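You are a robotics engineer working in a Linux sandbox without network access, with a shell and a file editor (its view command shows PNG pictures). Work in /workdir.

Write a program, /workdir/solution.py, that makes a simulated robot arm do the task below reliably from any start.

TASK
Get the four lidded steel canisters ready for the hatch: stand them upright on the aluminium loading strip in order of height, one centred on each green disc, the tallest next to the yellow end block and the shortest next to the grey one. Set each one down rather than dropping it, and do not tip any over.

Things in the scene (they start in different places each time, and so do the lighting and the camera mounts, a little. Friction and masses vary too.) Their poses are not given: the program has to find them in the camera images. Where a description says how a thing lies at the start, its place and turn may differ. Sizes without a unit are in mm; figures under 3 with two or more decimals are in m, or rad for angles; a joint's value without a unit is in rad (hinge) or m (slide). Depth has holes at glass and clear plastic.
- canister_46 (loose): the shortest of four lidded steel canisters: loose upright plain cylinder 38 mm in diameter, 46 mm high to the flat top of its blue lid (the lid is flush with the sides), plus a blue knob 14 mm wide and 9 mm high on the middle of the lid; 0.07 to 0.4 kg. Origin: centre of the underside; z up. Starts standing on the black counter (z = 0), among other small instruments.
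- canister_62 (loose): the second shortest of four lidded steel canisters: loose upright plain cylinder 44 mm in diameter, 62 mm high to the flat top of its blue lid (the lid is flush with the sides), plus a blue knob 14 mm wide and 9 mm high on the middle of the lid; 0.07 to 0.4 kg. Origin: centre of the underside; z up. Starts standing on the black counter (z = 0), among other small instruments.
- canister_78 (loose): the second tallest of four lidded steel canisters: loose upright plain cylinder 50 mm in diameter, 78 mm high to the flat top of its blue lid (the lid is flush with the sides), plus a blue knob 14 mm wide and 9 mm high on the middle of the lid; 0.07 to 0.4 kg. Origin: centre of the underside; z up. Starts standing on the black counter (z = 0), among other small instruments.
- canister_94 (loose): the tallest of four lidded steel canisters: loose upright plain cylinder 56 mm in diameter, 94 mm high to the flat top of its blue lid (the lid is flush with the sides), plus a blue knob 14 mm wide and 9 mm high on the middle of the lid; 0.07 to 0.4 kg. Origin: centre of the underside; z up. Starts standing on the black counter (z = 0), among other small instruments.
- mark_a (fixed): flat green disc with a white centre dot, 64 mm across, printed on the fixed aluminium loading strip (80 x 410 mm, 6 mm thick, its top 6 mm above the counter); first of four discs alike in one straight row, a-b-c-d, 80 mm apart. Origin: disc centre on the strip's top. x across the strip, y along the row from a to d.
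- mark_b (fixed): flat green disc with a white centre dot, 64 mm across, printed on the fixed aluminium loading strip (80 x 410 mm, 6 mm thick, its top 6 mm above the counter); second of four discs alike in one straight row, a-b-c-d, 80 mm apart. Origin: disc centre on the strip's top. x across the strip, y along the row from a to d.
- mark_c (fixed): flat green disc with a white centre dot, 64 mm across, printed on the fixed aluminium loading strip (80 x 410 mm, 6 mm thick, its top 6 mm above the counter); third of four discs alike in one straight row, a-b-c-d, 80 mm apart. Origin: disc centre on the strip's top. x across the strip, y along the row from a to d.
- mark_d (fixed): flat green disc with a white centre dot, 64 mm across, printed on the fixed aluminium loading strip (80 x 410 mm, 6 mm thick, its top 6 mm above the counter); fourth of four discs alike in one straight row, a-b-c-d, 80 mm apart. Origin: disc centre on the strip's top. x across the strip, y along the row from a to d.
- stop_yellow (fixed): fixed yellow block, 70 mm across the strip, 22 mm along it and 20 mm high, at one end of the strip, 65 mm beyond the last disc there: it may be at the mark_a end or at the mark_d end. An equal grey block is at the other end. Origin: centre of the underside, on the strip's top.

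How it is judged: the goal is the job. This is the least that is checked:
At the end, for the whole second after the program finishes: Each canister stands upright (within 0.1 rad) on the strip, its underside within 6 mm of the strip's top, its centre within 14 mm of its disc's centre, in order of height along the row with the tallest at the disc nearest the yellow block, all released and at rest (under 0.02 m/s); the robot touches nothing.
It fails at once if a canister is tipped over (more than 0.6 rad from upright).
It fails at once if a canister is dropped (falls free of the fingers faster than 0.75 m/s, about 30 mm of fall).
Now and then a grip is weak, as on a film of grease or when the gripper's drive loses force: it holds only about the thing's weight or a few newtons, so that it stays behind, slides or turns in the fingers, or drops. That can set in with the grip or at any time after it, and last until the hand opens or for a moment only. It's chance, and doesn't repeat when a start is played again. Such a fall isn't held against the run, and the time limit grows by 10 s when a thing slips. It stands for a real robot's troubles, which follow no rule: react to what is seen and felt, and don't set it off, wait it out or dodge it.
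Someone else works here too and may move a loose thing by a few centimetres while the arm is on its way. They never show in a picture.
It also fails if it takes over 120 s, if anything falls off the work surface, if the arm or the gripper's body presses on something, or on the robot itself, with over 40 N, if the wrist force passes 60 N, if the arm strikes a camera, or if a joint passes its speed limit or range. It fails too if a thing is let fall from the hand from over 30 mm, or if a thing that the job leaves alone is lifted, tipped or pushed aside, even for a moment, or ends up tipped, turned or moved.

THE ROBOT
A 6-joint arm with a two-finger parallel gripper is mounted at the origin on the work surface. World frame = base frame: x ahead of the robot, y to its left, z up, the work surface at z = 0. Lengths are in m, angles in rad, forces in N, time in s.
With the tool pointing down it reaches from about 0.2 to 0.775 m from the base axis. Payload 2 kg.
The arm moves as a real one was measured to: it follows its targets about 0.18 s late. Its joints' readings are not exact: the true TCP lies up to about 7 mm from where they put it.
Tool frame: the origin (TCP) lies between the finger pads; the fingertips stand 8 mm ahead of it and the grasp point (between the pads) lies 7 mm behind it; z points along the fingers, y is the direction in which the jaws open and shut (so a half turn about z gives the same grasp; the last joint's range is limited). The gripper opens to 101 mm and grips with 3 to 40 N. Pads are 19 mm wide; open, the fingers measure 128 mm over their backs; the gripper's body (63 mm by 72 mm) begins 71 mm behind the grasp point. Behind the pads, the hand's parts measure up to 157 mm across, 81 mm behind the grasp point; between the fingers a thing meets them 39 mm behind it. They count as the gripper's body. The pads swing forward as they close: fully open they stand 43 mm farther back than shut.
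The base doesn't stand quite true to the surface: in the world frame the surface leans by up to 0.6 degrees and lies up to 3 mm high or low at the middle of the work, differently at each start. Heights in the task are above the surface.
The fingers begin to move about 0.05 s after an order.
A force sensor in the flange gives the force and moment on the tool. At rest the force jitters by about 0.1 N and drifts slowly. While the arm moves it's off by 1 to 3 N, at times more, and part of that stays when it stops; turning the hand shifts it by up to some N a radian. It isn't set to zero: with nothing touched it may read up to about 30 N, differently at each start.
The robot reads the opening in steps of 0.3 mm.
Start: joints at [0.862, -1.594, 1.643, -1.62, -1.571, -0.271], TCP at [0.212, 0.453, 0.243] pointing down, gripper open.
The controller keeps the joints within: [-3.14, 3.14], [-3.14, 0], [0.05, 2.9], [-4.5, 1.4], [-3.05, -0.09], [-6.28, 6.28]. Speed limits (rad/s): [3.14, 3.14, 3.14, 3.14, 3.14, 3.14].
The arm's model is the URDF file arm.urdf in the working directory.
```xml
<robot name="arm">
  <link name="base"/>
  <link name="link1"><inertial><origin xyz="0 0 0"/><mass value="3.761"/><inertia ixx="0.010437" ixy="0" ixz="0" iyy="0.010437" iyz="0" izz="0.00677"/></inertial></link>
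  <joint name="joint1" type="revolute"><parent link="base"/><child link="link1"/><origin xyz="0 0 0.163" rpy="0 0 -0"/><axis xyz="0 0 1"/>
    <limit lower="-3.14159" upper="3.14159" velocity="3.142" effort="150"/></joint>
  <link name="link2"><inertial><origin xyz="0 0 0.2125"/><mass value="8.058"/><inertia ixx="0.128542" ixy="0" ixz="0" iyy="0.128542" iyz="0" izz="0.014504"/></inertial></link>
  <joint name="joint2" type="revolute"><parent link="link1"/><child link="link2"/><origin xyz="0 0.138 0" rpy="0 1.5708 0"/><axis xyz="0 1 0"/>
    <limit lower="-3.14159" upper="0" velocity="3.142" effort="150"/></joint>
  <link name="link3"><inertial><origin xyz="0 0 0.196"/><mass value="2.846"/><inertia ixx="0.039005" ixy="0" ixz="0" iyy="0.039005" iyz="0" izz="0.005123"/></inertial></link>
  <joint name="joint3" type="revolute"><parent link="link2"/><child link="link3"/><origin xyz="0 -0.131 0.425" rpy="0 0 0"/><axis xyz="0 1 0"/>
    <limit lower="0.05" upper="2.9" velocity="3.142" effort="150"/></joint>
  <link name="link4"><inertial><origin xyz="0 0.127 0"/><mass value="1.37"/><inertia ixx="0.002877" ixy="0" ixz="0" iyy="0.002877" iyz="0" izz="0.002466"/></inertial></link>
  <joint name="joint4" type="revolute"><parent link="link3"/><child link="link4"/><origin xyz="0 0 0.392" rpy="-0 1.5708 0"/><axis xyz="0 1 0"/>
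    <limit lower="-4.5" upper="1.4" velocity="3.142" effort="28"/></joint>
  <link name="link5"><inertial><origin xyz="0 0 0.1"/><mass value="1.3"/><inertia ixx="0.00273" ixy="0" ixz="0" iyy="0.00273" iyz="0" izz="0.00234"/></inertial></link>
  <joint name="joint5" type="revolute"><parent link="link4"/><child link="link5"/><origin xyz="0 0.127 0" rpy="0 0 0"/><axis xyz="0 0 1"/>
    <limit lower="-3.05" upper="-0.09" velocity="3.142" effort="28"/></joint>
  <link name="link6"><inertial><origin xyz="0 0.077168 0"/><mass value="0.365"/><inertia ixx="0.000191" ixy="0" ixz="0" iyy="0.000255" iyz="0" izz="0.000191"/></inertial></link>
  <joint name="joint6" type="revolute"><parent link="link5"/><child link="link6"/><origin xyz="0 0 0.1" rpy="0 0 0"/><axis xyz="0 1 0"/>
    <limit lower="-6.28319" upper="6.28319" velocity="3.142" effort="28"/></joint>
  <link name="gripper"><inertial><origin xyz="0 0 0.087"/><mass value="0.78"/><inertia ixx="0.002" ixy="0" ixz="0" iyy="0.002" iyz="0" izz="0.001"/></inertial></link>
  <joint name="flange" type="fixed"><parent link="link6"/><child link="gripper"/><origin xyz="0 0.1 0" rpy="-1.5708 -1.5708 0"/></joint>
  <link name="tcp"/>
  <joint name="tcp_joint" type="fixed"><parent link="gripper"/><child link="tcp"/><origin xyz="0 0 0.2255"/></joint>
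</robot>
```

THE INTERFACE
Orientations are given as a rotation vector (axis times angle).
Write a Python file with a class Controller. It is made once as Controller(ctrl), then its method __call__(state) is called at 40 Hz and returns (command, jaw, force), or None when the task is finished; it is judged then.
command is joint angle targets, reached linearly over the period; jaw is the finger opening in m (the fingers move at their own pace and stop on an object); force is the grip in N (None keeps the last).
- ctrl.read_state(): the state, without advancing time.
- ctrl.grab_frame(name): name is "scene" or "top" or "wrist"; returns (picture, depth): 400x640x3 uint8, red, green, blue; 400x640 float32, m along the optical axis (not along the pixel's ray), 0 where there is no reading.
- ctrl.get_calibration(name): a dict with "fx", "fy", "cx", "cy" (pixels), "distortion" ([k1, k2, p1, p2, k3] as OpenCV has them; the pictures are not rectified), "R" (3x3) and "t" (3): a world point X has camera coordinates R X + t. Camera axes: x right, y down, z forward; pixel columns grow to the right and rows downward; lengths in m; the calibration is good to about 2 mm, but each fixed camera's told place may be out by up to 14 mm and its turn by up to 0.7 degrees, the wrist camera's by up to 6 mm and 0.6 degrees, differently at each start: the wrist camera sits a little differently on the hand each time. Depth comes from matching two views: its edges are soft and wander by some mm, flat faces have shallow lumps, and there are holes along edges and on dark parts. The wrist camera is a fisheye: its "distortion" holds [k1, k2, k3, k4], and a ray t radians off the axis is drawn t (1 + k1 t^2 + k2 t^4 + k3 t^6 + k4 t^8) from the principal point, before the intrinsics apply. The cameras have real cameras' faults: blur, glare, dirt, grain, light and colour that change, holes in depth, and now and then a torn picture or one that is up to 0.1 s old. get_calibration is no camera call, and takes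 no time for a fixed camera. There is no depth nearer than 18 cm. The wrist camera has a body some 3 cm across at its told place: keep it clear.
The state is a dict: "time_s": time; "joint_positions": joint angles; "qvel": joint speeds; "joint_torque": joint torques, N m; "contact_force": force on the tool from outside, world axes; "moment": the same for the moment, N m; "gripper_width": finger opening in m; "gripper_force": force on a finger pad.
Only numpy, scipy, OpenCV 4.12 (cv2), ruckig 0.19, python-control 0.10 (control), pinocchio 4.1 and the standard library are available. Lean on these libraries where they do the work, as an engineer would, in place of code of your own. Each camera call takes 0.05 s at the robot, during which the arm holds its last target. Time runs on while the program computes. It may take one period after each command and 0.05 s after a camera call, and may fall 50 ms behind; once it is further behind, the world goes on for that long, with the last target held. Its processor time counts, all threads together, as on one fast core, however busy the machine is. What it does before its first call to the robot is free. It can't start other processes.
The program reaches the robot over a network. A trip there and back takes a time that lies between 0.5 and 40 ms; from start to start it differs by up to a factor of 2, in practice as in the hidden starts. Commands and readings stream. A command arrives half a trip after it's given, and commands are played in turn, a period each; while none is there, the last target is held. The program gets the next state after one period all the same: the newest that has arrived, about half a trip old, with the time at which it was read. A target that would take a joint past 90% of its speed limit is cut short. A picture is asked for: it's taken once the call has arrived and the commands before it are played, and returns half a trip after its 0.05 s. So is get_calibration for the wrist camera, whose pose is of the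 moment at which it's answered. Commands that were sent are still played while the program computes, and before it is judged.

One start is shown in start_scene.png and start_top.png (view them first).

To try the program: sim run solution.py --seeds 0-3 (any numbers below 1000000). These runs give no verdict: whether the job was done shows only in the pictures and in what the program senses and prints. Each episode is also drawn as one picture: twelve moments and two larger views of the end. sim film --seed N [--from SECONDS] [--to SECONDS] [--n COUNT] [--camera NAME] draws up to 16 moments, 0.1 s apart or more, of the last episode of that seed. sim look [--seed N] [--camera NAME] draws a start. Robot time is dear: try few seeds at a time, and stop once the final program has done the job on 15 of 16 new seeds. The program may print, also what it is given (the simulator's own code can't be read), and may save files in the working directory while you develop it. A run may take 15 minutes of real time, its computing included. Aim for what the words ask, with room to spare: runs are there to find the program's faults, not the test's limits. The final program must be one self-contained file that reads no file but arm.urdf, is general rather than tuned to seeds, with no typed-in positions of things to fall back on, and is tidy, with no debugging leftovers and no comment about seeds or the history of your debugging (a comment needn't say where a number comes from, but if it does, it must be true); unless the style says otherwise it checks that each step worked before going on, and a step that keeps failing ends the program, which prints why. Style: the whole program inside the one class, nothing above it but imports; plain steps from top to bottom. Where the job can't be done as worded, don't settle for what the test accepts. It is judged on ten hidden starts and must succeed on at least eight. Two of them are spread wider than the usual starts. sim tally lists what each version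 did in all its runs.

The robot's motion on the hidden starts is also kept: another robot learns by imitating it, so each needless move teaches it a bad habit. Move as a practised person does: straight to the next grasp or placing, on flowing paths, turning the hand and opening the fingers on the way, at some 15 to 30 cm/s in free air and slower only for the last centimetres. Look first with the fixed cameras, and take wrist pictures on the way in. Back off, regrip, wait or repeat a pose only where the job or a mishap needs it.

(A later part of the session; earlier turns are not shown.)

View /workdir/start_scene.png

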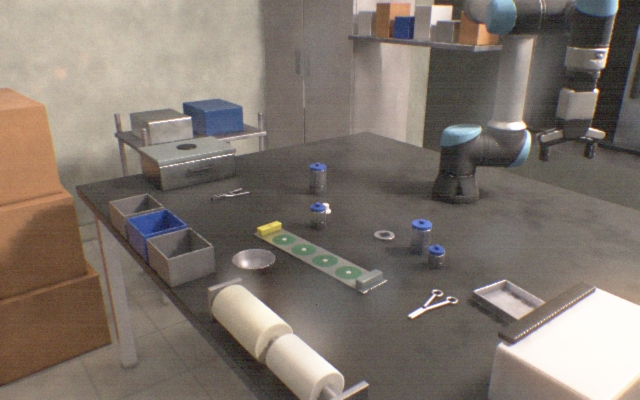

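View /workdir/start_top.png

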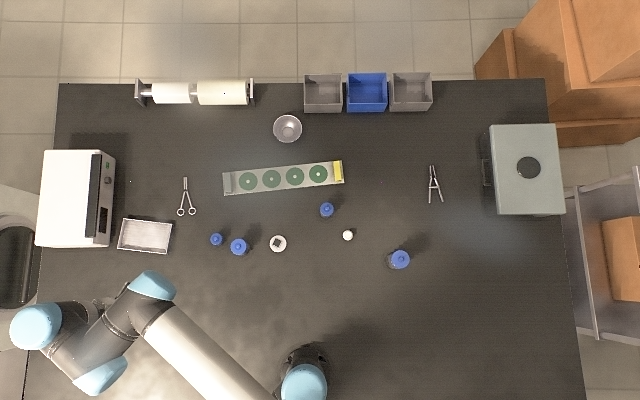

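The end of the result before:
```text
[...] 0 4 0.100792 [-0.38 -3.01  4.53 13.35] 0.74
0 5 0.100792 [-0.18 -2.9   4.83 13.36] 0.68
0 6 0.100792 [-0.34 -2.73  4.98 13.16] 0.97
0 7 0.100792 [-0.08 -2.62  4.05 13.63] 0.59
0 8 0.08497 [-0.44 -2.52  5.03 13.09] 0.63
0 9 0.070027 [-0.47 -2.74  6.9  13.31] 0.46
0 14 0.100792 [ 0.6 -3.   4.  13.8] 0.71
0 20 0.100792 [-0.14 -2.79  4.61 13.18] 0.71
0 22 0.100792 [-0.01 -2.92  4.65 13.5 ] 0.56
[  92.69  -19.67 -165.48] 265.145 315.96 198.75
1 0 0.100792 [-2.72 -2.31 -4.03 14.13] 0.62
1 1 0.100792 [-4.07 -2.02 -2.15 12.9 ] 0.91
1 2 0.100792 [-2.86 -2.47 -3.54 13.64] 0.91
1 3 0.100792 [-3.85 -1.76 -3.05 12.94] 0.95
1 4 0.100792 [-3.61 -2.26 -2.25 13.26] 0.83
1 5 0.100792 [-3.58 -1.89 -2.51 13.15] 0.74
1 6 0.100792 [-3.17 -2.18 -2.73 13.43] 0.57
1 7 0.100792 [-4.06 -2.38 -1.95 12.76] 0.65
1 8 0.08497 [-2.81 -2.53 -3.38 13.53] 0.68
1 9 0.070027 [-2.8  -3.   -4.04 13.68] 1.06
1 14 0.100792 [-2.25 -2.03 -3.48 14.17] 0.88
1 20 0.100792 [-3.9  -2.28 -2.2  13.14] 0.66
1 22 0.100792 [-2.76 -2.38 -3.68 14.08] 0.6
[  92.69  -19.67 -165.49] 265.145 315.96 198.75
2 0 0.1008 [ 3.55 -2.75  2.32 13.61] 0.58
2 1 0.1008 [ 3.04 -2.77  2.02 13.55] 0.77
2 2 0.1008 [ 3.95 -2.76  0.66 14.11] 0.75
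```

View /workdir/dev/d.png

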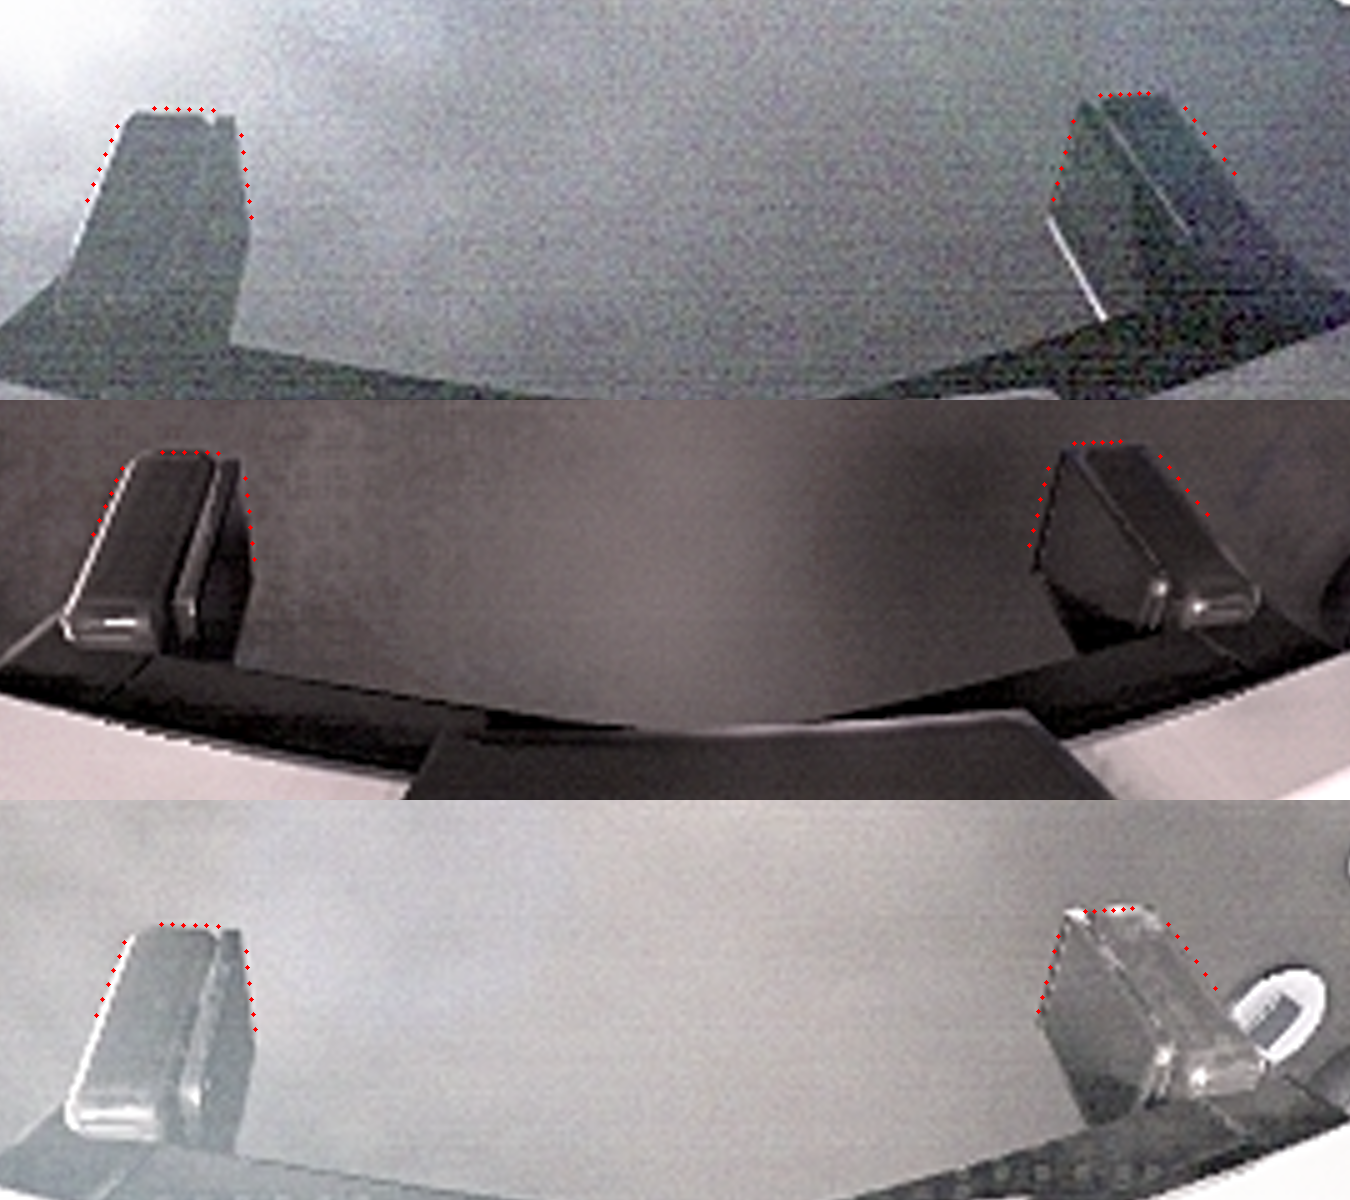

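```bash
cd /workdir; cat > solution.py <<'E'
import itertools
from types import SimpleNamespace

import cv2
import numpy as np
import pinocchio as pin
import ruckig
from scipy.ndimage import map_coordinates
from scipy.optimize import least_squares
from scipy.spatial.distance import cdist


class Controller:
    """Stands four canisters on the discs of the loading strip, tallest at the yellow block.

    The hand always points down, so its pose is (x, y, z, yaw). Steps that take time are
    generators yielding one command per period; `run` lists them in order. A "height" is
    measured from the counter, a "z" in the frame of the joint readings.
    """

    PERIOD = 0.025
    CANISTERS = [(0.094, 0.028), (0.078, 0.025), (0.062, 0.022), (0.046, 0.019)]  # height, radius
    KNOB = 0.009
    LID_THICKNESS = 0.005
    STRIP_HEIGHT = 0.006
    DISC_RADIUS = 0.032
    DISC_PITCH = 0.080
    BLOCK_GAP = 0.065       # from the last disc to the end block
    GRIP_FORCE = 20.0
    GRIP_DEPTH = 0.025      # fingertips below the top of the lid
    JAW_GAP = 0.015         # between pad and canister on the way in
    RELEASE_GAP = 0.010     # between pad and canister on the way out
    CARRY_HEIGHT = 0.042    # of the canister's underside
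    SIDE_MARGIN = 0.010
    TOP_MARGIN = 0.018
    SPEED = 0.25
    PLACED_WITHIN = 0.007
    ATTEMPTS = 5

    class Mishap(Exception):
        """A step did not work; the canister can be tried again."""

    class Failure(Exception):
        """The job cannot go on."""

    def __init__(self, ctrl):
        cv2.setNumThreads(1)
        self.ctrl = ctrl
        self.model = pin.buildModelFromUrdf("arm.urdf")
        self.data = self.model.createData()
        self.tcp = self.model.getFrameId("tcp")
        self.cans = [SimpleNamespace(index=i, height=h, radius=r, name=f"canister_{h * 1000:.0f}",
                                     xy=None, base=0.0, sigma=np.inf, attempts=0)
                     for i, (h, r) in enumerate(self.CANISTERS)]
        self.steps = self.run()

    def __call__(self, state):
        self.read(state)
        try:
            return next(self.steps, None)
        except self.Failure as failure:
            print(f"Stopped: {failure}")
            return None

    # ------------------------------------------------------------------ the job

    def run(self):
        self.set_up()
        self.survey()
        self.align_wrist_camera()
        while True:
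            can = self.next_canister()
            if can is None:
                yield from self.withdraw_and_check()
                if all(self.is_placed(c) for c in self.cans):
                    print("All four canisters stand on their discs.")
                    return
                continue
            can.attempts += 1
            if can.attempts > self.ATTEMPTS:
                raise self.Failure(f"{can.name} is not on its disc after {self.ATTEMPTS} attempts")
            try:
                yield from self.reach(can)
                yield from self.grip(can)
                yield from self.lift(can)
                yield from self.carry(can)
                yield from self.set_down(can)
                yield from self.release(can)
            except self.Mishap as mishap:
                print(f"{can.name}: {mishap}")
                yield from self.recover(can)

    def set_up(self):
        """Read the cameras' calibrations and start the motion where the arm stands."""
        self.cameras = {}
        for name in ("top", "scene", "wrist"):
            told = self.ctrl.get_calibration(name)
            pose = pin.SE3(np.array(told["R"]), np.array(told["t"])).inverse()
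            self.cameras[name] = SimpleNamespace(
                K=np.array([[told["fx"], 0, told["cx"]], [0, told["fy"], told["cy"]], [0, 0, 1]]),
                D=np.array(told["distortion"], float),
                lens=cv2.fisheye if name == "wrist" else cv2,
                pose=self.hand_pose(self.q).inverse() * pose if name == "wrist" else pose)
        self.joint_target = self.q.copy()
        self.jaw = self.state["gripper_width"]
        self.held = None
        self.across = self.make_axes(self.hand[[0, 1, 3]], [0.9, 0.9, 5.0], [7.0, 7.0, 40.0])
        self.upward = self.make_axes(self.hand[[2]], [1.0], [10.0])

    def survey(self):
        """Find the row, the canisters and the clutter with the fixed cameras."""
        self.discs = None
        for name in ("top", "top", "scene", "top", "scene"):
            view = self.still_view(name)
            if self.discs is None:
                self.discs = self.find_row(view)
                if self.discs is not None:
                    self.disc_sigma = np.full(4, 0.02)
            for can, xy, base in self.find_lids(view):
                if can.xy is None:
                    can.xy, can.base, can.sigma = xy, base, 0.02
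            if name == "top":
                overhead = view
            if self.discs is not None and all(c.xy is not None for c in self.cans):
                break
        if self.discs is None:
            raise self.Failure("the row of discs with its yellow block was not found")
        self.clutter = self.find_clutter(overhead)

    def align_wrist_camera(self):
        """Correct the wrist camera's told place by where it sees the open fingertips."""
        camera = self.cameras["wrist"]
        view = self.still_view("wrist")
        hole = cv2.medianBlur((view.depth == 0).astype(np.uint8), 5)  # too near for depth
        inside = (cv2.distanceTransform(hole, cv2.DIST_L2, 5)
                  - cv2.distanceTransform(1 - hole, cv2.DIST_L2, 5))
        inside -= 0.5 * np.sign(inside)
        pad, tip = self.jaw / 2, self.tip_reach(self.jaw)
        outline = np.array([point for side in (-1, 1) for u in np.linspace(0, 1, 6) for point in (
            (0.0095, side * (pad + 0.003 + 0.007 * u), tip),
            (0.006 - 0.012 * u, side * pad, tip),
            (0.0095, side * (pad + 0.0125), tip - 0.004 - 0.014 * u))])
        swell = 1.2  # pixels by which a depth hole is larger than its cause

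        def misfit(shift_mm):
            pose = pin.SE3(camera.pose.rotation, camera.pose.translation + shift_mm / 1000)
            pixels = self.project(camera, pose, outline)
            return map_coordinates(inside, pixels.T[::-1], order=1) - swell

        fit = least_squares(misfit, np.zeros(3), loss="soft_l1", bounds=(-9, 9))
        if np.median(np.abs(fit.fun)) < 1.5:
            camera.pose = pin.SE3(camera.pose.rotation, camera.pose.translation + fit.x / 1000)
        else:
            print("The fingertips are unclear in the wrist picture; its told place is kept.")
        self.ground, self.ground_sigma, self.ground_xy = 0.0, 0.01, self.hand[:2]
        self.look()

    def next_canister(self):
        """First canister of the order with the shortest, lowest and roomiest moves."""
        known = [c for c in self.cans if c.xy is not None and not self.is_placed(c)]
        costs = {}

        def cost(order):
            total, here = 0.0, self.hand[:2]
            for n, can in enumerate(order):
                done = frozenset(c.index for c in order[:n])
                if (can.index, done) not in costs:
                    obstacles = self.obstacles(without=can, moved=done)
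                    grasp, place, tightness = self.plan_yaws(can, obstacles)
                    floor = self.floor(np.r_[can.xy, grasp], np.r_[self.discs[can.index], place],
                                       self.hand_boxes(2 * can.radius, can), obstacles)
                    excess = floor.max() - self.grasp_height(can) - self.CARRY_HEIGHT
                    costs[can.index, done] = 0.1 * tightness + 5 * max(excess, 0)
                total += costs[can.index, done] + np.linalg.norm(can.xy - here)
                here = self.discs[can.index]
            return total

        return min(itertools.permutations(known), key=cost)[0] if known else None

    def reach(self, can):
        """Bring the open fingers down round the canister, steering by wrist pictures."""
        opening = 2 * (can.radius + self.JAW_GAP)
        gate = can.height + self.KNOB + self.tip_reach(opening) + 0.008
        yaw = None
        for within in (0.16, 0.05, 0.007, 0.004, 0.004, 0.004):
            if within > 0.1 and can.sigma < 0.01:
                continue
            aim = can.xy
            yaw = self.plan_yaws(can, self.obstacles(without=can), yaw)[0]
            yield from self.travel(aim, yaw, gate + can.base, within, opening)
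            seen = self.look(target=can)
            if within < 0.01 and seen and np.linalg.norm(can.xy - aim) < 0.006:
                break
        else:
            raise self.Mishap("not seen standing still under the hand")

        for _ in range(3):
            height = can.base + self.grasp_height(can)
            self.aim(can.xy, yaw)
            if (yield from self.descend(height, 0.04, force=10.0)):
                raise self.Mishap("the fingers met something on the way down")
            self.offset = self.lid_in_hand(can, self.view("wrist"))
            if self.offset is None or np.linalg.norm(self.offset[:2]) > 0.014:
                raise self.Mishap("not between the fingers")
            can.xy = self.hand[:2] + self.offset[:2] @ self.tool_axes(yaw)
            depth_error = self.offset[2] - (can.height - self.grasp_height(can))
            if np.abs(self.offset[:2]).max() < 0.004 and abs(depth_error) < 0.005:
                return
            self.ground += depth_error
        raise self.Mishap("the fingers do not settle round it")

    def grip(self, can):
        """Close until the pads press, and check the width they stop at."""
        self.jaw = 2 * can.radius - 0.008
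        deadline = self.time + 1.5
        widths = []
        while len(widths) < 4 or np.ptp(widths[-4:]) > 0.0004 or widths[-1] > 2 * can.radius + 0.005:
            if self.time > deadline:
                raise self.Mishap("the fingers do not close on it")
            yield self.step()
            widths.append(self.state["gripper_width"])
        if abs(widths[-1] - 2 * can.radius) > 0.003:
            raise self.Mishap(f"gripped at a width of {widths[-1] * 1000:.0f} mm")
        self.held = can
        self.grip_width = widths[-1]

    def lift(self, can):
        """Start upward, and see that the canister comes along before moving sideways."""
        start = self.hand[2]
        self.rise(start + self.CARRY_HEIGHT, 0.15)
        while self.hand[2] < start + 0.010:
            yield self.step()
            self.check_grip()
        self.check_lid(can, self.view("wrist"), 0.006)

    def carry(self, can):
        """Fly to just above the disc, taking a last look at both on the way in."""
        yaw = self.plan_yaws(can, self.obstacles(without=can))[1]
        for within in (0.05, 0.007):
            over = self.STRIP_HEIGHT + can.height - self.offset[2] + 0.012
            cruise = self.grasp_height(can) + self.CARRY_HEIGHT
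            yield from self.travel(self.over_disc(can, yaw), yaw, over, within, self.jaw, cruise)
            self.look()
        self.aim(self.over_disc(can, yaw), yaw)

    def set_down(self, can):
        """Lower the canister until the strip takes its weight."""
        touch = self.STRIP_HEIGHT + can.height - self.offset[2]
        if not (yield from self.descend(touch, 0.015, force=3.0, beyond=0.006)):
            offset = self.lid_in_hand(can, self.view("wrist"))
            if offset is None or offset[2] < self.offset[2] + 0.002:
                raise self.Mishap("the strip was not felt")

    def release(self, can):
        """Let go, and see where the canister stands."""
        yield from self.open_hand(2 * (can.radius + self.RELEASE_GAP))
        offset = self.lid_in_hand(can, self.view("wrist"))
        if offset is None:
            raise self.Mishap("not seen after letting go")
        can.xy = self.hand[:2] + offset[:2] @ self.tool_axes(self.hand[3])
        can.base, can.sigma = self.STRIP_HEIGHT, 0.001

    def recover(self, can):
        """Stop, put down what is still in the fingers, and find the canister again."""
        self.brake()
        if self.held:
            can.xy = self.hand[:2]
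            if self.is_gripping():
                yield from self.settle()
                can.xy, can.base = self.hand[:2], self.support_height(self.hand[:2])
                yield from self.descend(can.base + self.grasp_height(can), 0.02, force=4.0, beyond=0.004)
        yield from self.open_hand(2 * (can.radius + self.JAW_GAP))
        can.sigma = np.inf
        last, yaw = can.xy, self.hand[3]
        spots = [(self.hand[:2], can.height + 0.04), (last, 0.18), (last - 0.1 * self.tool_axes(yaw)[0], 0.22)]
        for xy, height in spots:
            yield from self.travel(xy, yaw, height, 0.005, self.jaw, height)
            yield from self.settle()
            if self.look(target=can):
                return
        raise self.Failure(f"{can.name} is not standing anywhere near")

    def withdraw_and_check(self):
        """Rise to where the wrist camera sees the whole row, and look at it."""
        middle, yaw = self.discs.mean(axis=0), self.row_yaw()
        along = self.tool_axes(yaw)[0]
        xy = middle + along * np.clip((self.hand[:2] - middle) @ along, -0.03, 0.03)
        yield from self.travel(xy, yaw, 0.20, 0.005, self.jaw, 0.20)
        yield from self.settle()
        unseen = self.cans
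        for name in ("wrist", "wrist", "wrist"):
            found = self.note_lids(self.view(name))
            unseen = [c for c in unseen if c not in found]
            if not unseen:
                return
        for name in ("top", "scene"):
            for can, xy, base in self.find_lids(self.still_view(name)):
                if can in unseen:
                    unseen = [c for c in unseen if c is not can]
                    if can.xy is None or np.linalg.norm(xy - can.xy) > 0.035:
                        can.xy, can.base, can.sigma = xy, base, 0.02
        if unseen:
            raise self.Failure("cannot see " + ", ".join(c.name for c in unseen))

    # ------------------------------------------------------------------ checks

    def is_placed(self, can):
        return can.xy is not None and np.linalg.norm(can.xy - self.discs[can.index]) < self.PLACED_WITHIN

    def is_gripping(self):
        return self.state["gripper_width"] > self.grip_width - 0.003

    def check_grip(self):
        if self.held and not self.is_gripping():
            raise self.Mishap("slipped out of the fingers")

    def check_lid(self, can, view, allowed):
        """Measure the held lid again; it may have slid down by `allowed`."""
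        offset = self.lid_in_hand(can, view)
        if offset is not None:
            slid = self.offset[2] - offset[2]
            self.offset = offset
            if slid > allowed:
                raise self.Mishap(f"slid {slid * 1000:.0f} mm in the fingers")

    # ------------------------------------------------------------------ geometry

    @staticmethod
    def tool_axes(yaw):
        """The tool's x and y axes in the plane, as rows."""
        return np.array([[np.cos(yaw), np.sin(yaw)], [np.sin(yaw), -np.cos(yaw)]])

    @staticmethod
    def tip_reach(opening):
        """How far the fingertips stand ahead of the TCP; they swing back as they open."""
        link = 0.055
        return 0.008 - link + np.sqrt(link ** 2 - (opening / 2 + 0.0033) ** 2)

    def grasp_height(self, can):
        return can.height - self.GRIP_DEPTH + self.tip_reach(2 * can.radius)

    def row_yaw(self):
        """The yaw at which the jaws open across the strip."""
        dx, dy = self.discs[3] - self.discs[0]
        return np.arctan2(dy, dx) % np.pi

    def over_disc(self, can, yaw):
        return self.discs[can.index] - self.offset[0] * self.tool_axes(yaw)[0]

    def support_height(self, xy):
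        along, across = self.tool_axes(self.row_yaw()) @ (xy - self.discs.mean(axis=0))
        return self.STRIP_HEIGHT if abs(along) < 0.205 and abs(across) < 0.04 else 0.0

    def obstacles(self, without=None, moved=()):
        """Upright cylinders (x, y, radius, height); `moved` canisters count as on their discs."""
        cans = [[*(self.discs[c.index] if c.index in moved else c.xy), c.radius,
                 c.height + self.KNOB + self.STRIP_HEIGHT]
                for c in self.cans if c is not without and c.xy is not None]
        return np.vstack([self.clutter, np.reshape(cans, (-1, 4))])

    def hand_boxes(self, opening, can=None):
        """The hand from below: boxes (x, y, half x, half y, reach below the TCP), mirrored in y."""
        tip = self.tip_reach(opening)
        boxes = [(0, opening / 2 + 0.007, 0.010, 0.007, tip),           # fingers
                 (0, opening / 2 + 0.014, 0.018, 0.014, tip - 0.030),   # knuckles
                 (0, 0, 0.032, 0.036, -0.078),                          # body
                 (0.09, 0, 0.025, 0.04, -0.145)]                        # camera
        if can:
            boxes.append((0, 0, can.radius, can.radius, self.grasp_height(can)))
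        return np.array(boxes)

    @staticmethod
    def gaps(poses, boxes, obstacles):
        """Sideways gap for every pose (x, y, yaw), box and obstacle."""
        dx = obstacles[:, 0] - poses[:, [0]]
        dy = obstacles[:, 1] - poses[:, [1]]
        cos, sin = np.cos(poses[:, [2]]), np.sin(poses[:, [2]])
        x, y = (dx * cos + dy * sin)[:, None], np.abs(dx * sin - dy * cos)[:, None]
        x = np.maximum(np.abs(x - boxes[:, [0]]) - boxes[:, [2]], 0)
        y = np.maximum(np.abs(y - boxes[:, [1]]) - boxes[:, [3]], 0)
        return np.sqrt(x * x + y * y) - obstacles[:, 2]

    def floor(self, start, end, boxes, obstacles):
        """Lowest safe height of the TCP at even steps along a straight move."""
        poses = np.linspace(start, end, 3 + int(np.linalg.norm(end[:2] - start[:2]) / 0.008))
        near = obstacles[cdist(obstacles[:, :2], poses[:, :2]).min(axis=1) < 0.13]
        needed = near[:, 3] + boxes[:, [4]] + self.TOP_MARGIN
        return np.where(self.gaps(poses, boxes, near) < self.SIDE_MARGIN, needed, 0).max(axis=(1, 2), initial=0)

    def best_yaw(self, xy, height, opening, obstacles, wanted):
        """The yaw near `wanted` that leaves the fingers room, and how tight it is (0 = roomy)."""
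        yaws = self.row_yaw() + np.radians(np.arange(-90, 91, 10))
        boxes = self.hand_boxes(opening)
        boxes[0, 4] = self.tip_reach(opening - 2 * self.JAW_GAP)
        near = obstacles[np.linalg.norm(obstacles[:, :2] - xy, axis=1) < 0.13]
        gaps = self.gaps(np.c_[np.tile(xy, (len(yaws), 1)), yaws], boxes, near)
        level = near[:, 3] + boxes[:, [4]] + self.TOP_MARGIN > height
        room = np.where(level, gaps, 1).min(axis=(1, 2), initial=1)
        cost = np.abs(yaws - wanted) + 200 * np.maximum(0.018 - room, 0)
        return yaws[cost.argmin()], cost.min()

    def plan_yaws(self, can, obstacles, wanted=None):
        """Yaw for grasping, yaw for placing, and their joint tightness."""
        height = self.grasp_height(can)
        place, tight_there = self.best_yaw(self.discs[can.index], self.STRIP_HEIGHT + height,
                                           2 * (can.radius + self.RELEASE_GAP), obstacles, self.row_yaw())
        grasp, tight_here = self.best_yaw(can.xy, can.base + height, 2 * (can.radius + self.JAW_GAP),
                                          obstacles, place if wanted is None else wanted)
        return grasp, place, tight_here + tight_there

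    # ------------------------------------------------------------------ motion

    def read(self, state):
        self.state, self.time = state, state["time_s"]
        self.q = np.array(state["joint_positions"])
        pose = self.hand_pose(self.q)
        x_axis = pose.rotation[:, 0]
        self.hand = np.r_[pose.translation, np.pi / 2 - np.arctan2(x_axis[0], x_axis[1])]

    def hand_pose(self, q):
        pin.framesForwardKinematics(self.model, self.data, q)
        return self.data.oMf[self.tcp].copy()

    def make_axes(self, position, acceleration, jerk):
        """A jerk-limited trajectory generator at rest at `position`."""
        n = len(position)
        inp = ruckig.InputParameter(n)
        inp.current_position = inp.target_position = list(position)
        inp.max_velocity, inp.max_acceleration, inp.max_jerk = [self.SPEED] * n, acceleration, jerk
        inp.synchronization = ruckig.Synchronization.Phase
        return SimpleNamespace(otg=ruckig.Ruckig(n, self.PERIOD), inp=inp, out=ruckig.OutputParameter(n))

    def aim(self, xy, yaw):
        way = xy - self.across.inp.current_position[:2]
        speed = self.SPEED * (np.abs(way).max() + 1e-6) / (np.linalg.norm(way) + 1e-6)
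        self.across.inp.target_position = [*xy, yaw]
        self.across.inp.max_velocity = [speed, speed, 1.5]

    def rise(self, z, speed):
        self.upward.inp.target_position = [z]
        self.upward.inp.max_velocity = [speed]

    def brake(self):
        for axes in (self.across, self.upward):
            position, velocity = np.array(axes.inp.current_position), np.array(axes.inp.current_velocity)
            axes.inp.target_position = list(position + 0.2 * velocity)

    def step(self):
        """Advance both trajectories by one period and return the command."""
        for axes in (self.across, self.upward):
            axes.otg.update(axes.inp, axes.out)
            axes.out.pass_to_input(axes.inp)
        x, y, yaw = self.across.inp.current_position
        position = np.array([x, y, self.upward.inp.current_position[0]])
        rotation = np.diag([1.0, 1.0, -1.0])
        rotation[:2, :2] = self.tool_axes(yaw).T
        for _ in range(2):
            pose = self.hand_pose(self.joint_target)
            error = np.r_[position - pose.translation, pin.log3(rotation @ pose.rotation.T)]
            jacobian = pin.computeFrameJacobian(self.model, self.data, self.joint_target, self.tcp,
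                                                pin.LOCAL_WORLD_ALIGNED)
            self.joint_target = self.joint_target + np.linalg.solve(jacobian, error)
        return self.joint_target, self.jaw, self.GRIP_FORCE

    def travel(self, xy, yaw, height, within, opening, cruise=0.0):
        """Arc over what is in the way toward `height` above xy, until `within` of it sideways."""
        if not 0.2 < np.linalg.norm(xy) < 0.775:
            raise self.Failure(f"the point {xy.round(3)} is out of reach")
        start, end = self.hand[[0, 1, 3]], np.r_[xy, yaw]
        length = np.linalg.norm(xy - start[:2])
        boxes = self.hand_boxes(self.jaw, self.held)
        if not self.held:
            boxes = np.vstack([boxes, self.hand_boxes(opening)])
        floor = self.floor(start, end, boxes, self.obstacles(without=self.held))
        along = np.linspace(0, length, len(floor))
        take_off = (floor - 0.012 - 0.5 * along).max()
        cruise = max(cruise, floor.max(), self.hand[2] - self.ground, 0 if self.held else height + 0.035)
        under_way = np.linalg.norm(self.across.inp.current_velocity[:2]) > 0.01
        deadline = self.time + 4.0 + length / self.SPEED
        while True:
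            left = np.linalg.norm(xy - self.hand[:2])
            if left < within and abs(yaw - self.hand[3]) < 0.03 + 8 * within:
                break
            if self.time > deadline:
                raise self.Failure("the arm does not follow its commands")
            if under_way or self.upward.inp.current_position[0] - self.ground > take_off:
                under_way, self.jaw = True, opening
                self.aim(xy, yaw)
            glide = min(cruise, height + min(0.5 * left + 0.02, max(1.2 * (left - 0.02), 0)))
            ahead = floor[along >= length - left - 0.008].max()
            self.rise(self.ground + max(glide, ahead), 0.16)
            yield self.step()
            self.check_grip()
        if length < within:
            self.aim(xy, yaw)
            self.rise(self.ground + max(height, floor.max()), 0.16)

    def descend(self, height, creep, force, beyond=0.0):
        """Go down to `height`, slowing to `creep`, and up to `beyond` it; True if stopped by contact."""
        z = self.ground + height
        pushes = [self.state["contact_force"][2]]
        deadline = self.time + 5.0
        while abs(self.hand[2] - (z - beyond)) > 0.0015 or not self.is_on_aim(0.0015):
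            if self.time > deadline:
                raise self.Mishap("the hand does not come down")
            gap = self.upward.inp.current_position[0] - z
            self.rise(z - beyond, min(0.15, creep + 4 * max(gap - 0.003, 0)))
            yield self.step()
            self.check_grip()
            pushes.append(self.state["contact_force"][2])
            limit = force if self.hand[2] - z < 0.008 else max(force, 7.0)
            if pushes[-1] - np.median(pushes[-30:]) > limit:
                inp = self.upward.inp
                inp.current_position = inp.target_position = [self.hand[2]]
                inp.current_velocity = inp.current_acceleration = [0.0]
                return True
        return False

    def is_on_aim(self, tolerance):
        return np.linalg.norm(self.hand[:2] - self.across.inp.target_position[:2]) < tolerance

    def settle(self):
        deadline = self.time + 3.0
        while self.time < deadline and not (
                self.is_on_aim(0.003) and abs(self.hand[2] - self.upward.inp.target_position[0]) < 0.003):
            yield self.step()

    def open_hand(self, opening):
        self.jaw, self.held = opening, None
        deadline = self.time + 2.0
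        while self.state["gripper_width"] < opening - 0.008:
            if self.time > deadline:
                raise self.Failure("the fingers do not open")
            yield self.step()

    # ------------------------------------------------------------------ pictures

    def view(self, name):
        """One picture with the camera's pose at that moment."""
        camera = self.cameras[name]
        before, then = self.q, self.time
        picture, depth = self.ctrl.grab_frame(name)
        self.read(self.ctrl.read_state())
        view = SimpleNamespace(name=name, camera=camera, picture=picture, depth=depth,
                               pose=camera.pose, plane=None)
        if name == "wrist":
            elapsed = max(self.time - then, 0.05)
            view.hand = self.hand_pose(self.q + (before - self.q) * 0.05 / elapsed)
            view.pose = view.hand * camera.pose
            view.velocity = (self.hand[:3] - self.hand_pose(before).translation) / elapsed
        return view

    def still_view(self, name):
        """The median of three pictures, which drops grain and a torn one."""
        views = [self.view(name) for _ in range(3)]
        for field in ("picture", "depth"):
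            a, b, c = (getattr(v, field) for v in views)
            setattr(views[0], field, np.maximum(np.minimum(a, b), np.minimum(np.maximum(a, b), c)))
        return views[0]

    @staticmethod
    def project(camera, pose, points):
        local = (points - pose.translation) @ pose.rotation
        return camera.lens.projectPoints(local[None], np.zeros(3), np.zeros(3), camera.K, camera.D)[0].reshape(-1, 2)

    @staticmethod
    def rays(view, pixels):
        """World directions of pixels, scaled to unit depth."""
        flat = view.camera.lens.undistortPoints(np.ascontiguousarray(pixels, float).reshape(-1, 1, 2),
                                                view.camera.K, view.camera.D).reshape(-1, 2)
        return np.c_[flat, np.ones(len(flat))] @ view.pose.rotation.T

    def points(self, view, pixels):
        """World points of those whole pixels that have depth."""
        depth = view.depth[pixels[:, 1], pixels[:, 0]]
        if not depth.any():
            return np.empty((0, 3))
        return view.pose.translation + self.rays(view, pixels[depth > 0]) * depth[depth > 0, None]

    def counter_z(self, view, xy):
        """z of the counter at xy, from a plane fitted to this picture's depth."""
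        if view.plane is None:
            cloud = self.points(view, np.mgrid[60:590:10, 10:400:10].reshape(2, -1).T)
            centre, extent = (view.pose.translation[:2], 0.28) if view.name == "wrist" else ((0.45, 0), 0.45)
            cloud = cloud[(np.linalg.norm(cloud[:, :2] - centre, axis=1) < extent) & (np.abs(cloud[:, 2]) < 0.06)]
            if len(cloud) < 30:
                raise self.Failure(f"the {view.name} camera does not see the counter")
            terms = np.c_[cloud[:, :2], np.ones(len(cloud))]
            view.plane = np.array([0, 0, np.median(cloud[:, 2])])
            for share in (80, 70, 70):
                error = np.abs(cloud[:, 2] - terms @ view.plane)
                flat = error <= np.percentile(error, share)
                view.plane = np.linalg.lstsq(terms[flat], cloud[flat, 2], rcond=None)[0]
        return xy @ view.plane[:2] + view.plane[2]

    def blobs(self, view, colour):
        """Blue or green patches: their pixels, and sub-pixel edge points with tangents."""
        red, green, blue = cv2.split(cv2.GaussianBlur(view.picture, (5, 5), 1.0).astype(np.int16))
        score, least = (blue - red, 20) if colour == "blue" else (green - np.maximum(red, blue), 6)
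        score = np.maximum(score, 0).astype(np.uint8)
        span = 141 if view.name == "wrist" else 41
        score = cv2.morphologyEx(score, cv2.MORPH_TOPHAT, np.ones((span, span), np.uint8))
        window = np.ones((9, 9), np.uint8)
        level = cv2.addWeighted(cv2.dilate(score, window), 0.5, cv2.erode(score, window), 0.5, 0)
        mask = (score > least) & (score > cv2.dilate(score, window, iterations=2) // 2)
        contours = cv2.findContours(mask.astype(np.uint8), cv2.RETR_EXTERNAL, cv2.CHAIN_APPROX_NONE)[0]
        padded = np.pad(score, 1, mode="edge").astype(np.int16)
        for contour in sorted((c for c in contours if len(c) > 20), key=cv2.contourArea)[:-15:-1]:
            left, top, width, height = cv2.boundingRect(contour)
            filled = cv2.drawContours(np.zeros((height, width), np.uint8), [contour], 0, 1, -1, offset=(-left, -top))
            pixels = np.argwhere(filled)[:, ::-1] + (left, top)
            u, v = contour[::1 + len(contour) // 150, 0].T
            slope = np.c_[padded[v + 1, u + 2] - padded[v + 1, u], padded[v + 2, u + 1] - padded[v, u + 1]] / 2
            steepness = np.maximum(np.linalg.norm(slope, axis=1), 0.5)
            inward = slope / steepness[:, None]
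            shift = np.clip((level[v, u] - score[v, u].astype(float)) / steepness, -1.5, 1.5)
            yield SimpleNamespace(pixels=pixels[::1 + len(pixels) // 200], contour=contour,
                                  edge=np.c_[u, v] + shift[:, None] * inward,
                                  tangent=np.c_[inward[:, 1], -inward[:, 0]])

    def fit_rim(self, view, blob, z, radius, thickness=0.0):
        """Fit a level circle at z, of about `radius`, to the visible part of a blob's edge."""
        origin = view.pose.translation
        rays, beside = self.rays(view, blob.edge), self.rays(view, blob.edge + blob.tangent)
        if rays[:, 2].max() > -0.1:
            return None
        slant = rays[:, :2] / -rays[:, [2]]
        tangent = beside[:, :2] / -beside[:, [2]] - slant
        inward = np.c_[tangent[:, 1], -tangent[:, 0]] / (np.linalg.norm(tangent, axis=1)[:, None] + 1e-12)
        near_side = (inward * slant).sum(axis=1) > 0  # there the edge is the rim's lower one
        rim = origin[:2] + slant * (origin[2] - z + thickness * near_side)[:, None]
        votes = rim + radius * inward
        agree = cdist(votes, votes) < 0.3 * radius
        centre = votes[agree[agree.sum(axis=1).argmax()]].mean(axis=0)
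        size = radius
        for band in (0.3, 0.15, 0.08, 0.05):
            distance = np.linalg.norm(centre - rim, axis=1)
            facing = ((centre - rim) * inward).sum(axis=1) > 0.85 * distance
            good = facing & (np.abs(distance - size) < band * radius)
            if good.sum() < 10:
                return None
            outward = (rim[good] - centre) / distance[good, None]
            change = np.linalg.lstsq(np.c_[outward, np.ones(good.sum())], distance[good] - size, rcond=None)[0]
            centre, size = centre + change[:2], size + change[2]
        sectors = np.unique(np.floor(np.arctan2(outward[:, 1], outward[:, 0]) * 8 / np.pi))
        return SimpleNamespace(xy=centre, radius=size, arc=len(sectors) / 16)

    def find_lids(self, view):
        """(canister, xy, height of its underside) for every standing canister that is seen."""
        best = {}
        radius_noise = 0.001 if view.name == "wrist" else 0.002
        for blob in self.blobs(view, "blue"):
            cloud = self.points(view, blob.pixels)
            if len(cloud) < 0.3 * len(blob.pixels):
                continue
            xy, z = np.median(cloud[:, :2], axis=0), np.percentile(cloud[:, 2], 60)
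            height = z - self.counter_z(view, xy)
            if not 0.03 < height < 0.115 or not 0.15 < np.linalg.norm(xy) < 0.8:
                continue
            guess = min(self.cans, key=lambda c: abs(c.height - height))
            rim = self.fit_rim(view, blob, z, guess.radius, self.LID_THICKNESS)
            if rim is None or rim.arc < 0.6:
                continue
            base = 0.0 if self.discs is None else self.support_height(rim.xy)
            misfit = [np.hypot((height - base - c.height) / 0.004, (rim.radius - c.radius) / radius_noise)
                      for c in self.cans]
            index = int(np.argmin(misfit))
            if misfit[index] < best.get(index, (3.0,))[0]:
                best[index] = (misfit[index], rim.xy, base)
        return [(self.cans[i], xy, base) for i, (_, xy, base) in best.items()]

    def find_discs(self, view):
        """Centres of the green discs that show enough of their rim."""
        centres = []
        for blob in self.blobs(view, "green"):
            ray = self.rays(view, blob.pixels.mean(axis=0))[0]
            xy = view.pose.translation[:2] - ray[:2] * view.pose.translation[2] / ray[2]
            if ray[2] < 0 and 0.15 < np.linalg.norm(xy) < 0.9:
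                rim = self.fit_rim(view, blob, self.counter_z(view, xy) + self.STRIP_HEIGHT, self.DISC_RADIUS)
                if rim and rim.arc > 0.45 and abs(rim.radius - self.DISC_RADIUS) < 0.003:
                    centres.append(rim.xy)
        return np.reshape(centres, (-1, 2))

    def find_row(self, view):
        """The four disc centres, starting at the yellow block, or None."""
        centres = self.find_discs(view)
        picture = cv2.blur(view.picture, (3, 3)).astype(np.float32)
        yellow = np.minimum(picture[..., 0], picture[..., 1]) - picture[..., 2]
        rows = []
        for a, b in itertools.permutations(centres, 2):
            steps = np.linalg.norm(b - a) / self.DISC_PITCH
            if round(steps) not in (1, 2, 3) or abs(steps - round(steps)) > 0.1:
                continue
            along = (b - a) / np.linalg.norm(b - a)
            for first in range(4 - round(steps)):
                row = a + np.outer(np.arange(4) - first, along) * self.DISC_PITCH
                ends = np.array([row[0] - self.BLOCK_GAP * along, row[3] + self.BLOCK_GAP * along])
                pixels = self.project(view.camera, view.pose, np.c_[ends, self.counter_z(view, ends) + 0.026])
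                near, far = map_coordinates(yellow, pixels.T[::-1], order=1)
                if near - far > 20:
                    rows.append(((cdist(row, centres).min(axis=1) < 0.01).sum(), steps, row))
        return max(rows, key=lambda r: r[:2])[2] if rows else None

    def find_clutter(self, view):
        """Whatever else stands on the counter, as thin cylinders (x, y, radius, height)."""
        grid = np.mgrid[0:640:2, 0:400:2].T
        rays = self.rays(view, grid.reshape(-1, 2)).reshape(*grid.shape[:2], 3)
        depth = cv2.medianBlur(view.depth, 3)[::2, ::2]
        cloud = view.pose.translation + rays * depth[..., None]
        height = cloud[..., 2] - self.counter_z(view, cloud[..., :2])
        arm = cv2.dilate(((height > 0.2) & (depth > 0)).astype(np.uint8), np.ones((7, 7), np.uint8))
        keep = (depth > 0) & (arm == 0) & (height > 0.012) & (np.linalg.norm(cloud[..., :2], axis=2) < 0.85)
        for can in self.cans:
            if can.xy is not None:
                keep &= np.linalg.norm(cloud[..., :2] - can.xy, axis=2) > can.radius + 0.016
        return np.c_[cloud[keep][:, :2], np.full(keep.sum(), 0.006), height[keep] + 0.005]

    def look(self, target=None):
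        """Take a wrist picture and update all it shows; True if it shows `target`."""
        view = self.view("wrist")
        xy = view.hand.translation[:2]
        drift = np.hypot(self.ground_sigma, 0.012 * np.linalg.norm(xy - self.ground_xy))
        noise = 0.001 + 0.03 * abs(view.velocity[2])
        gain = drift ** 2 / (drift ** 2 + noise ** 2)
        self.ground += gain * (self.counter_z(view, xy) - self.ground)
        self.ground_sigma, self.ground_xy = drift * np.sqrt(1 - gain), xy
        self.note_discs(view)
        if self.held:
            self.check_lid(self.held, view, np.inf)
            return False
        return any(can is target for can in self.note_lids(view, target))

    def sighting_error(self, view, xy):
        """Likely error of a wrist sighting: it grows with distance and with the hand's speed."""
        return (0.001 + 0.015 * np.linalg.norm(xy - view.hand.translation[:2], axis=-1)
                + 0.04 * np.linalg.norm(view.velocity[:2]))

    def note_lids(self, view, target=None):
        found = self.find_lids(view)
        for can, xy, base in found:
            sigma = self.sighting_error(view, xy)
            if can is target or sigma < can.sigma or np.linalg.norm(xy - can.xy) > 3 * sigma + 0.003:
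                can.xy, can.base, can.sigma = xy, base, sigma
        return [can for can, _, _ in found]

    def note_discs(self, view):
        centres = self.find_discs(view)
        distance = cdist(centres, self.discs)
        matched = distance.min(axis=1) < min(0.038, 0.008 + 3 * self.disc_sigma.max())
        if not matched.any():
            return
        centres, index = centres[matched], distance.argmin(axis=1)[matched]
        errors = self.sighting_error(view, centres)
        if self.disc_sigma.min() >= 0.02:  # the fixed camera's error is shared by all it saw
            shift = np.mean(centres - self.discs[index], axis=0)
            self.clutter[:, :2] += shift
            for can in self.cans:
                if can.xy is not None and can.sigma >= 0.02:
                    can.xy, can.sigma = can.xy + shift, errors.min() + 0.005
        for k in range(4):
            sigma = errors + 0.0012 * np.abs(index - k)
            if sigma.min() < self.disc_sigma[k]:
                self.disc_sigma[k] = sigma.min()
                moved = np.average(centres - self.discs[index], axis=0, weights=sigma ** -2)
                view.__dict__.setdefault("moves", np.zeros((4, 2)))[k] = moved
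        self.discs = self.discs + view.__dict__.get("moves", 0)

    def lid_in_hand(self, can, view):
        """Offset (tool x, tool y, up) of the lid between the fingers, ranged by its size, or None."""
        origin, tcp = view.pose.translation, view.hand.translation
        expected = tcp + (0, 0, can.height - self.grasp_height(can))
        best = None
        for blob in self.blobs(view, "blue"):
            rim = self.fit_rim(view, blob, expected[2], can.radius, self.LID_THICKNESS)
            if rim and rim.arc > 0.4 and (best is None or rim.arc > best[0]):
                lid = origin + (np.r_[rim.xy, expected[2]] - origin) * can.radius / rim.radius
                offset = view.hand.rotation.T @ (lid - tcp) * (1, 1, -1)
                if np.linalg.norm(offset[:2]) < 0.02 and abs(lid[2] - expected[2]) < 0.035:
                    best = (rim.arc, offset)
        return best and best[1]
E
cat > dev/off.py <<'E'
import sys,pickle,numpy as np,cv2,pinocchio as pin,time
sys.path.insert(0,'/workdir')
from solution import Controller
np.set_printoptions(precision=1,suppress=True,linewidth=190)
class Fake:
    def __init__(s,d): s.d=d;s.n={}
    def get_calibration(s,n): return s.d['cal'][n]
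    def grab_frame(s,n):
        if s.force: return s.force[2]
        L=[x for x in s.d['fr'] if x[0]==n and x[1]=='start'];s.n[n]=s.n.get(n,-1)+1;return L[s.n[n]%len(L)][2]
    def read_state(s): return s.force[4] if s.force else s.d['log'][0][0]
    force=None
for k in range(2):
    d=pickle.load(open(f'dev/ex{k}.pkl','rb'));F=Fake(d);c=Controller(F);c.read(F.read_state());c.set_up();t=time.process_time();c.survey();print('survey',time.process_time()-t)
    print(c.discs*1e3,[x.xy*1e3 if x.xy is not None else None for x in c.cans],len(c.clutter))
    v=c.still_view('scene');print('scene',c.find_row(v),[(a.name,b*1e3) for a,b,_ in c.find_lids(v)])
    t=time.process_time();c.align_wrist_camera();print(time.process_time()-t,c.cameras['wrist'].pose.translation*1e3,c.discs*1e3,c.disc_sigma*1e3)
    t=time.process_time();print(c.next_canister(),time.process_time()-t)
    for x in d['fr']:
        if x[0]=='wrist' and x[1]!='jaw':
            F.force=x;c.read(x[3]);t=time.process_time();v=c.view('wrist');L=c.find_lids(v);D=c.find_discs(v);t=time.process_time()-t
            print(x[1],f'{t*1e3:.0f}ms',v.velocity*1e3,'g%.1f'%(c.counter_z(v,c.hand[:2])*1e3),[(a.index,(b*1e3).round(1).tolist()) for a,b,_ in sorted(L,key=lambda l:l[0].index)],(D[np.argsort(D[:,1])]*1e3).round(1).tolist())
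E
python3 dev/off.py
```

```text
survey 0.076995492
[[662.8 175.5]
 [664.3  95.5]
 [665.9  15.5]
 [667.4 -64.5]] [array([ 343.3, -408.6]), array([494.7, -53.5]), array([494. , 119.4]), array([546.3, 206.1])] 1358
scene None [('canister_46', array([564.5, 207.2])), ('canister_62', array([508.5, 117.5])), ('canister_78', array([512.2, -53.8])), ('canister_94', array([ 353.1, -419.8]))]
0.04540997599999996 [  91.9  -22.3 -159.9] [[662.8 175.5]
 [664.3  95.5]
 [665.9  15.5]
 [667.4 -64.5]] [20. 20. 20. 20.]
namespace(index=3, height=0.046, radius=0.019, name='canister_46', xy=array([0.5, 0.2]), base=0.0, sigma=np.float64(0.0071677472553127565), attempts=0) 0.04387578400000014
start 22ms [-0.1  0.   0. ] g9.9 [(1, [499.2, -45.0]), (2, [496.2, 130.4]), (3, [549.0, 217.3])] []
start 21ms [0. 0. 0.] g9.9 [(1, [497.7, -42.9]), (2, [496.5, 130.2]), (3, [548.9, 217.4])] []
start 18ms [0. 0. 0.] g9.9 [(1, [498.4, -44.5]), (2, [496.8, 129.7]), (3, [549.1, 217.3])] []
move 19ms [ 299.6 -222.8  -65.2] g8.0 [(2, [497.9, 127.4]), (3, [550.8, 214.4])] []
move 19ms [ 213.2 -159.   -46.9] g7.1 [(2, [500.8, 125.3]), (3, [553.9, 212.6])] []
move 20ms [110.6 -83.1 -24.7] g7.3 [(2, [499.1, 125.9]), (3, [552.3, 212.7])] [[669.4, 181.6]]
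hover 20ms [ 0.  -0.1  0. ] g7.3 [(2, [500.1, 125.4]), (3, [552.8, 212.5])] [[670.7, 101.4], [668.8, 181.3]]
hover 15ms [ 0.   0.  -0.1] g7.2 [(2, [500.0, 125.6]), (3, [552.7, 212.4])] [[670.5, 100.8], [669.4, 181.1]]
move 25ms [ -19.9 -102.7    0. ] g7.0 [(2, [499.7, 124.8]), (3, [552.4, 211.7])] [[672.4, 21.4], [670.8, 101.3], [669.0, 180.6]]
move 29ms [ -27.9 -144.7    0. ] g6.9 [(2, [499.3, 124.0]), (3, [552.1, 211.3])] [[673.8, -59.4], [668.0, 180.2]]
move 22ms [ -33.5 -173.2    0. ] g6.9 [(2, [499.3, 123.7]), (3, [551.8, 210.5])] [[669.1, 179.1]]
move 21ms [ -33.6 -173.1   -0. ] g6.7 [(1, [499.9, -49.0]), (2, [499.1, 123.0]), (3, [551.4, 209.4])] [[673.5, -59.3], [669.9, 98.6]]
move 31ms [ -29.  -147.9   -0.1] g6.6 [(0, [350.0, -402.7]), (1, [499.7, -49.1]), (2, [498.8, 122.5])] [[672.4, -59.2], [671.4, 19.4], [669.4, 98.7]]
hover 32ms [ 0. -0.  0.] g6.5 [(0, [347.5, -404.3]), (1, [499.4, -50.0]), (2, [498.5, 122.5])] [[672.4, -60.0], [671.1, 18.9], [669.5, 98.5]]
low 29ms [-0.   0.  -0.1] g6.3 [(1, [499.2, -49.7])] [[672.5, -60.0], [670.9, 19.7], [669.3, 98.7], [668.7, 177.6]]
strip 18ms [0. 0. 0.] g6.5 [(0, [348.0, -404.9]), (1, [501.0, -49.2]), (2, [499.7, 122.8])] [[673.2, -60.3], [670.4, 99.0], [668.9, 179.0]]
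survey 0.11203371199999967
[[589.5  54.2]
 [599.  133.6]
 [608.5 213.1]
 [618.  292.5]] [array([464.5,  61.2]), array([417.7, 279.3]), array([ 403.6, -410.6]), array([471.9, 391.9])] 1270
scene [[0.6 0.1]
 [0.6 0.1]
 [0.6 0.2]
 [0.6 0.3]] [('canister_78', array([421.2, 271.1])), ('canister_94', array([474.4,  53.7])), ('canister_46', array([476.5, 386.2]))]
0.03833023899999999 [  89.   -21.7 -167.6] [[578.1  64. ]
 [587.9 143.5]
 [597.7 222.8]
 [607.5 302.2]] [9.  8.3 7.7 7.4]
namespace(index=3, height=0.046, radius=0.019, name='canister_46', xy=array([0.5, 0.4]), base=0.0, sigma=np.float64(0.004901214288652414), attempts=0) 0.037351380999999684
start 21ms [0. 0. 0.] g7.5 [(1, [414.5, 286.7]), (3, [466.4, 398.8])] [[575.7, 64.0], [587.3, 144.0], [598.3, 223.0], [609.0, 301.6]]
start 21ms [-0. -0.  0.] g7.4 [(1, [414.6, 286.6]), (3, [466.3, 398.8])] [[576.4, 63.0], [587.8, 143.3], [598.7, 222.4], [609.8, 301.2]]
start 18ms [0. 0. 0.] g7.4 [(1, [414.5, 286.8]), (3, [466.2, 398.9])] [[576.3, 63.6], [587.6, 143.6], [598.4, 222.7], [609.5, 301.4]]
move 17ms [232.8 -54.8 -65.5] g6.8 [(1, [417.5, 286.7]), (3, [470.2, 398.3])] [[602.1, 222.4], [613.2, 301.5]]
move 15ms [163.7 -38.5 -46.4] g7.0 [(1, [417.7, 286.5]), (3, [470.2, 397.9])] [[613.0, 300.9]]
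move 16ms [ 84.9 -20.3 -24.3] g7.3 [(1, [417.0, 286.7]), (3, [469.6, 397.9])] [[600.7, 221.6], [612.2, 300.7]]
hover 16ms [ 0.   0.  -0.1] g7.6 [(1, [416.8, 286.9]), (3, [469.1, 397.9])] [[600.8, 221.8], [611.6, 300.9]]
hover 17ms [0.1 0.  0.1] g7.4 [(1, [416.8, 286.9]), (3, [469.1, 398.0])] [[600.8, 221.5], [611.8, 300.8]]
move 15ms [  -1.9 -130.1    0.1] g6.8 [(1, [417.0, 285.3]), (3, [469.2, 395.8])] [[600.1, 220.6], [611.8, 299.2]]
move 17ms [  -2.3 -182.7    0.3] g6.3 [(1, [417.2, 284.0]), (3, [469.4, 394.5])] [[590.3, 141.1], [600.8, 219.7], [611.9, 298.4]]
move 16ms [  -2.8 -217.6    0.2] g5.6 [(1, [417.5, 282.3]), (3, [469.8, 392.8])] [[579.2, 60.3], [590.2, 140.7], [601.1, 218.7], [612.2, 297.6]]
move 17ms [  -3.1 -218.7    0. ] g4.9 [(3, [469.8, 390.9])] [[579.0, 52.3], [590.4, 130.7], [601.3, 209.4], [612.7, 295.9]]
move 18ms [  -3.1 -185.6   -0.1] g4.2 [(0, [466.5, 64.2]), (1, [418.0, 280.4])] [[579.5, 60.0], [590.5, 139.0], [601.7, 217.9], [612.8, 296.4]]
hover 17ms [ 0.  -0.1 -0. ] g3.6 [(0, [466.9, 64.2])] [[579.9, 61.3], [590.9, 140.3], [602.0, 219.5], [613.2, 298.0]]
low 18ms [-0.   0.  -0.2] g3.4 [(0, [466.5, 64.4])] [[579.5, 61.1], [590.5, 140.3], [601.7, 219.3]]
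strip 17ms [-0.   0.  -0.1] g4.1 [(0, [467.5, 64.0])] [[580.2, 61.0], [591.4, 139.8]]
```

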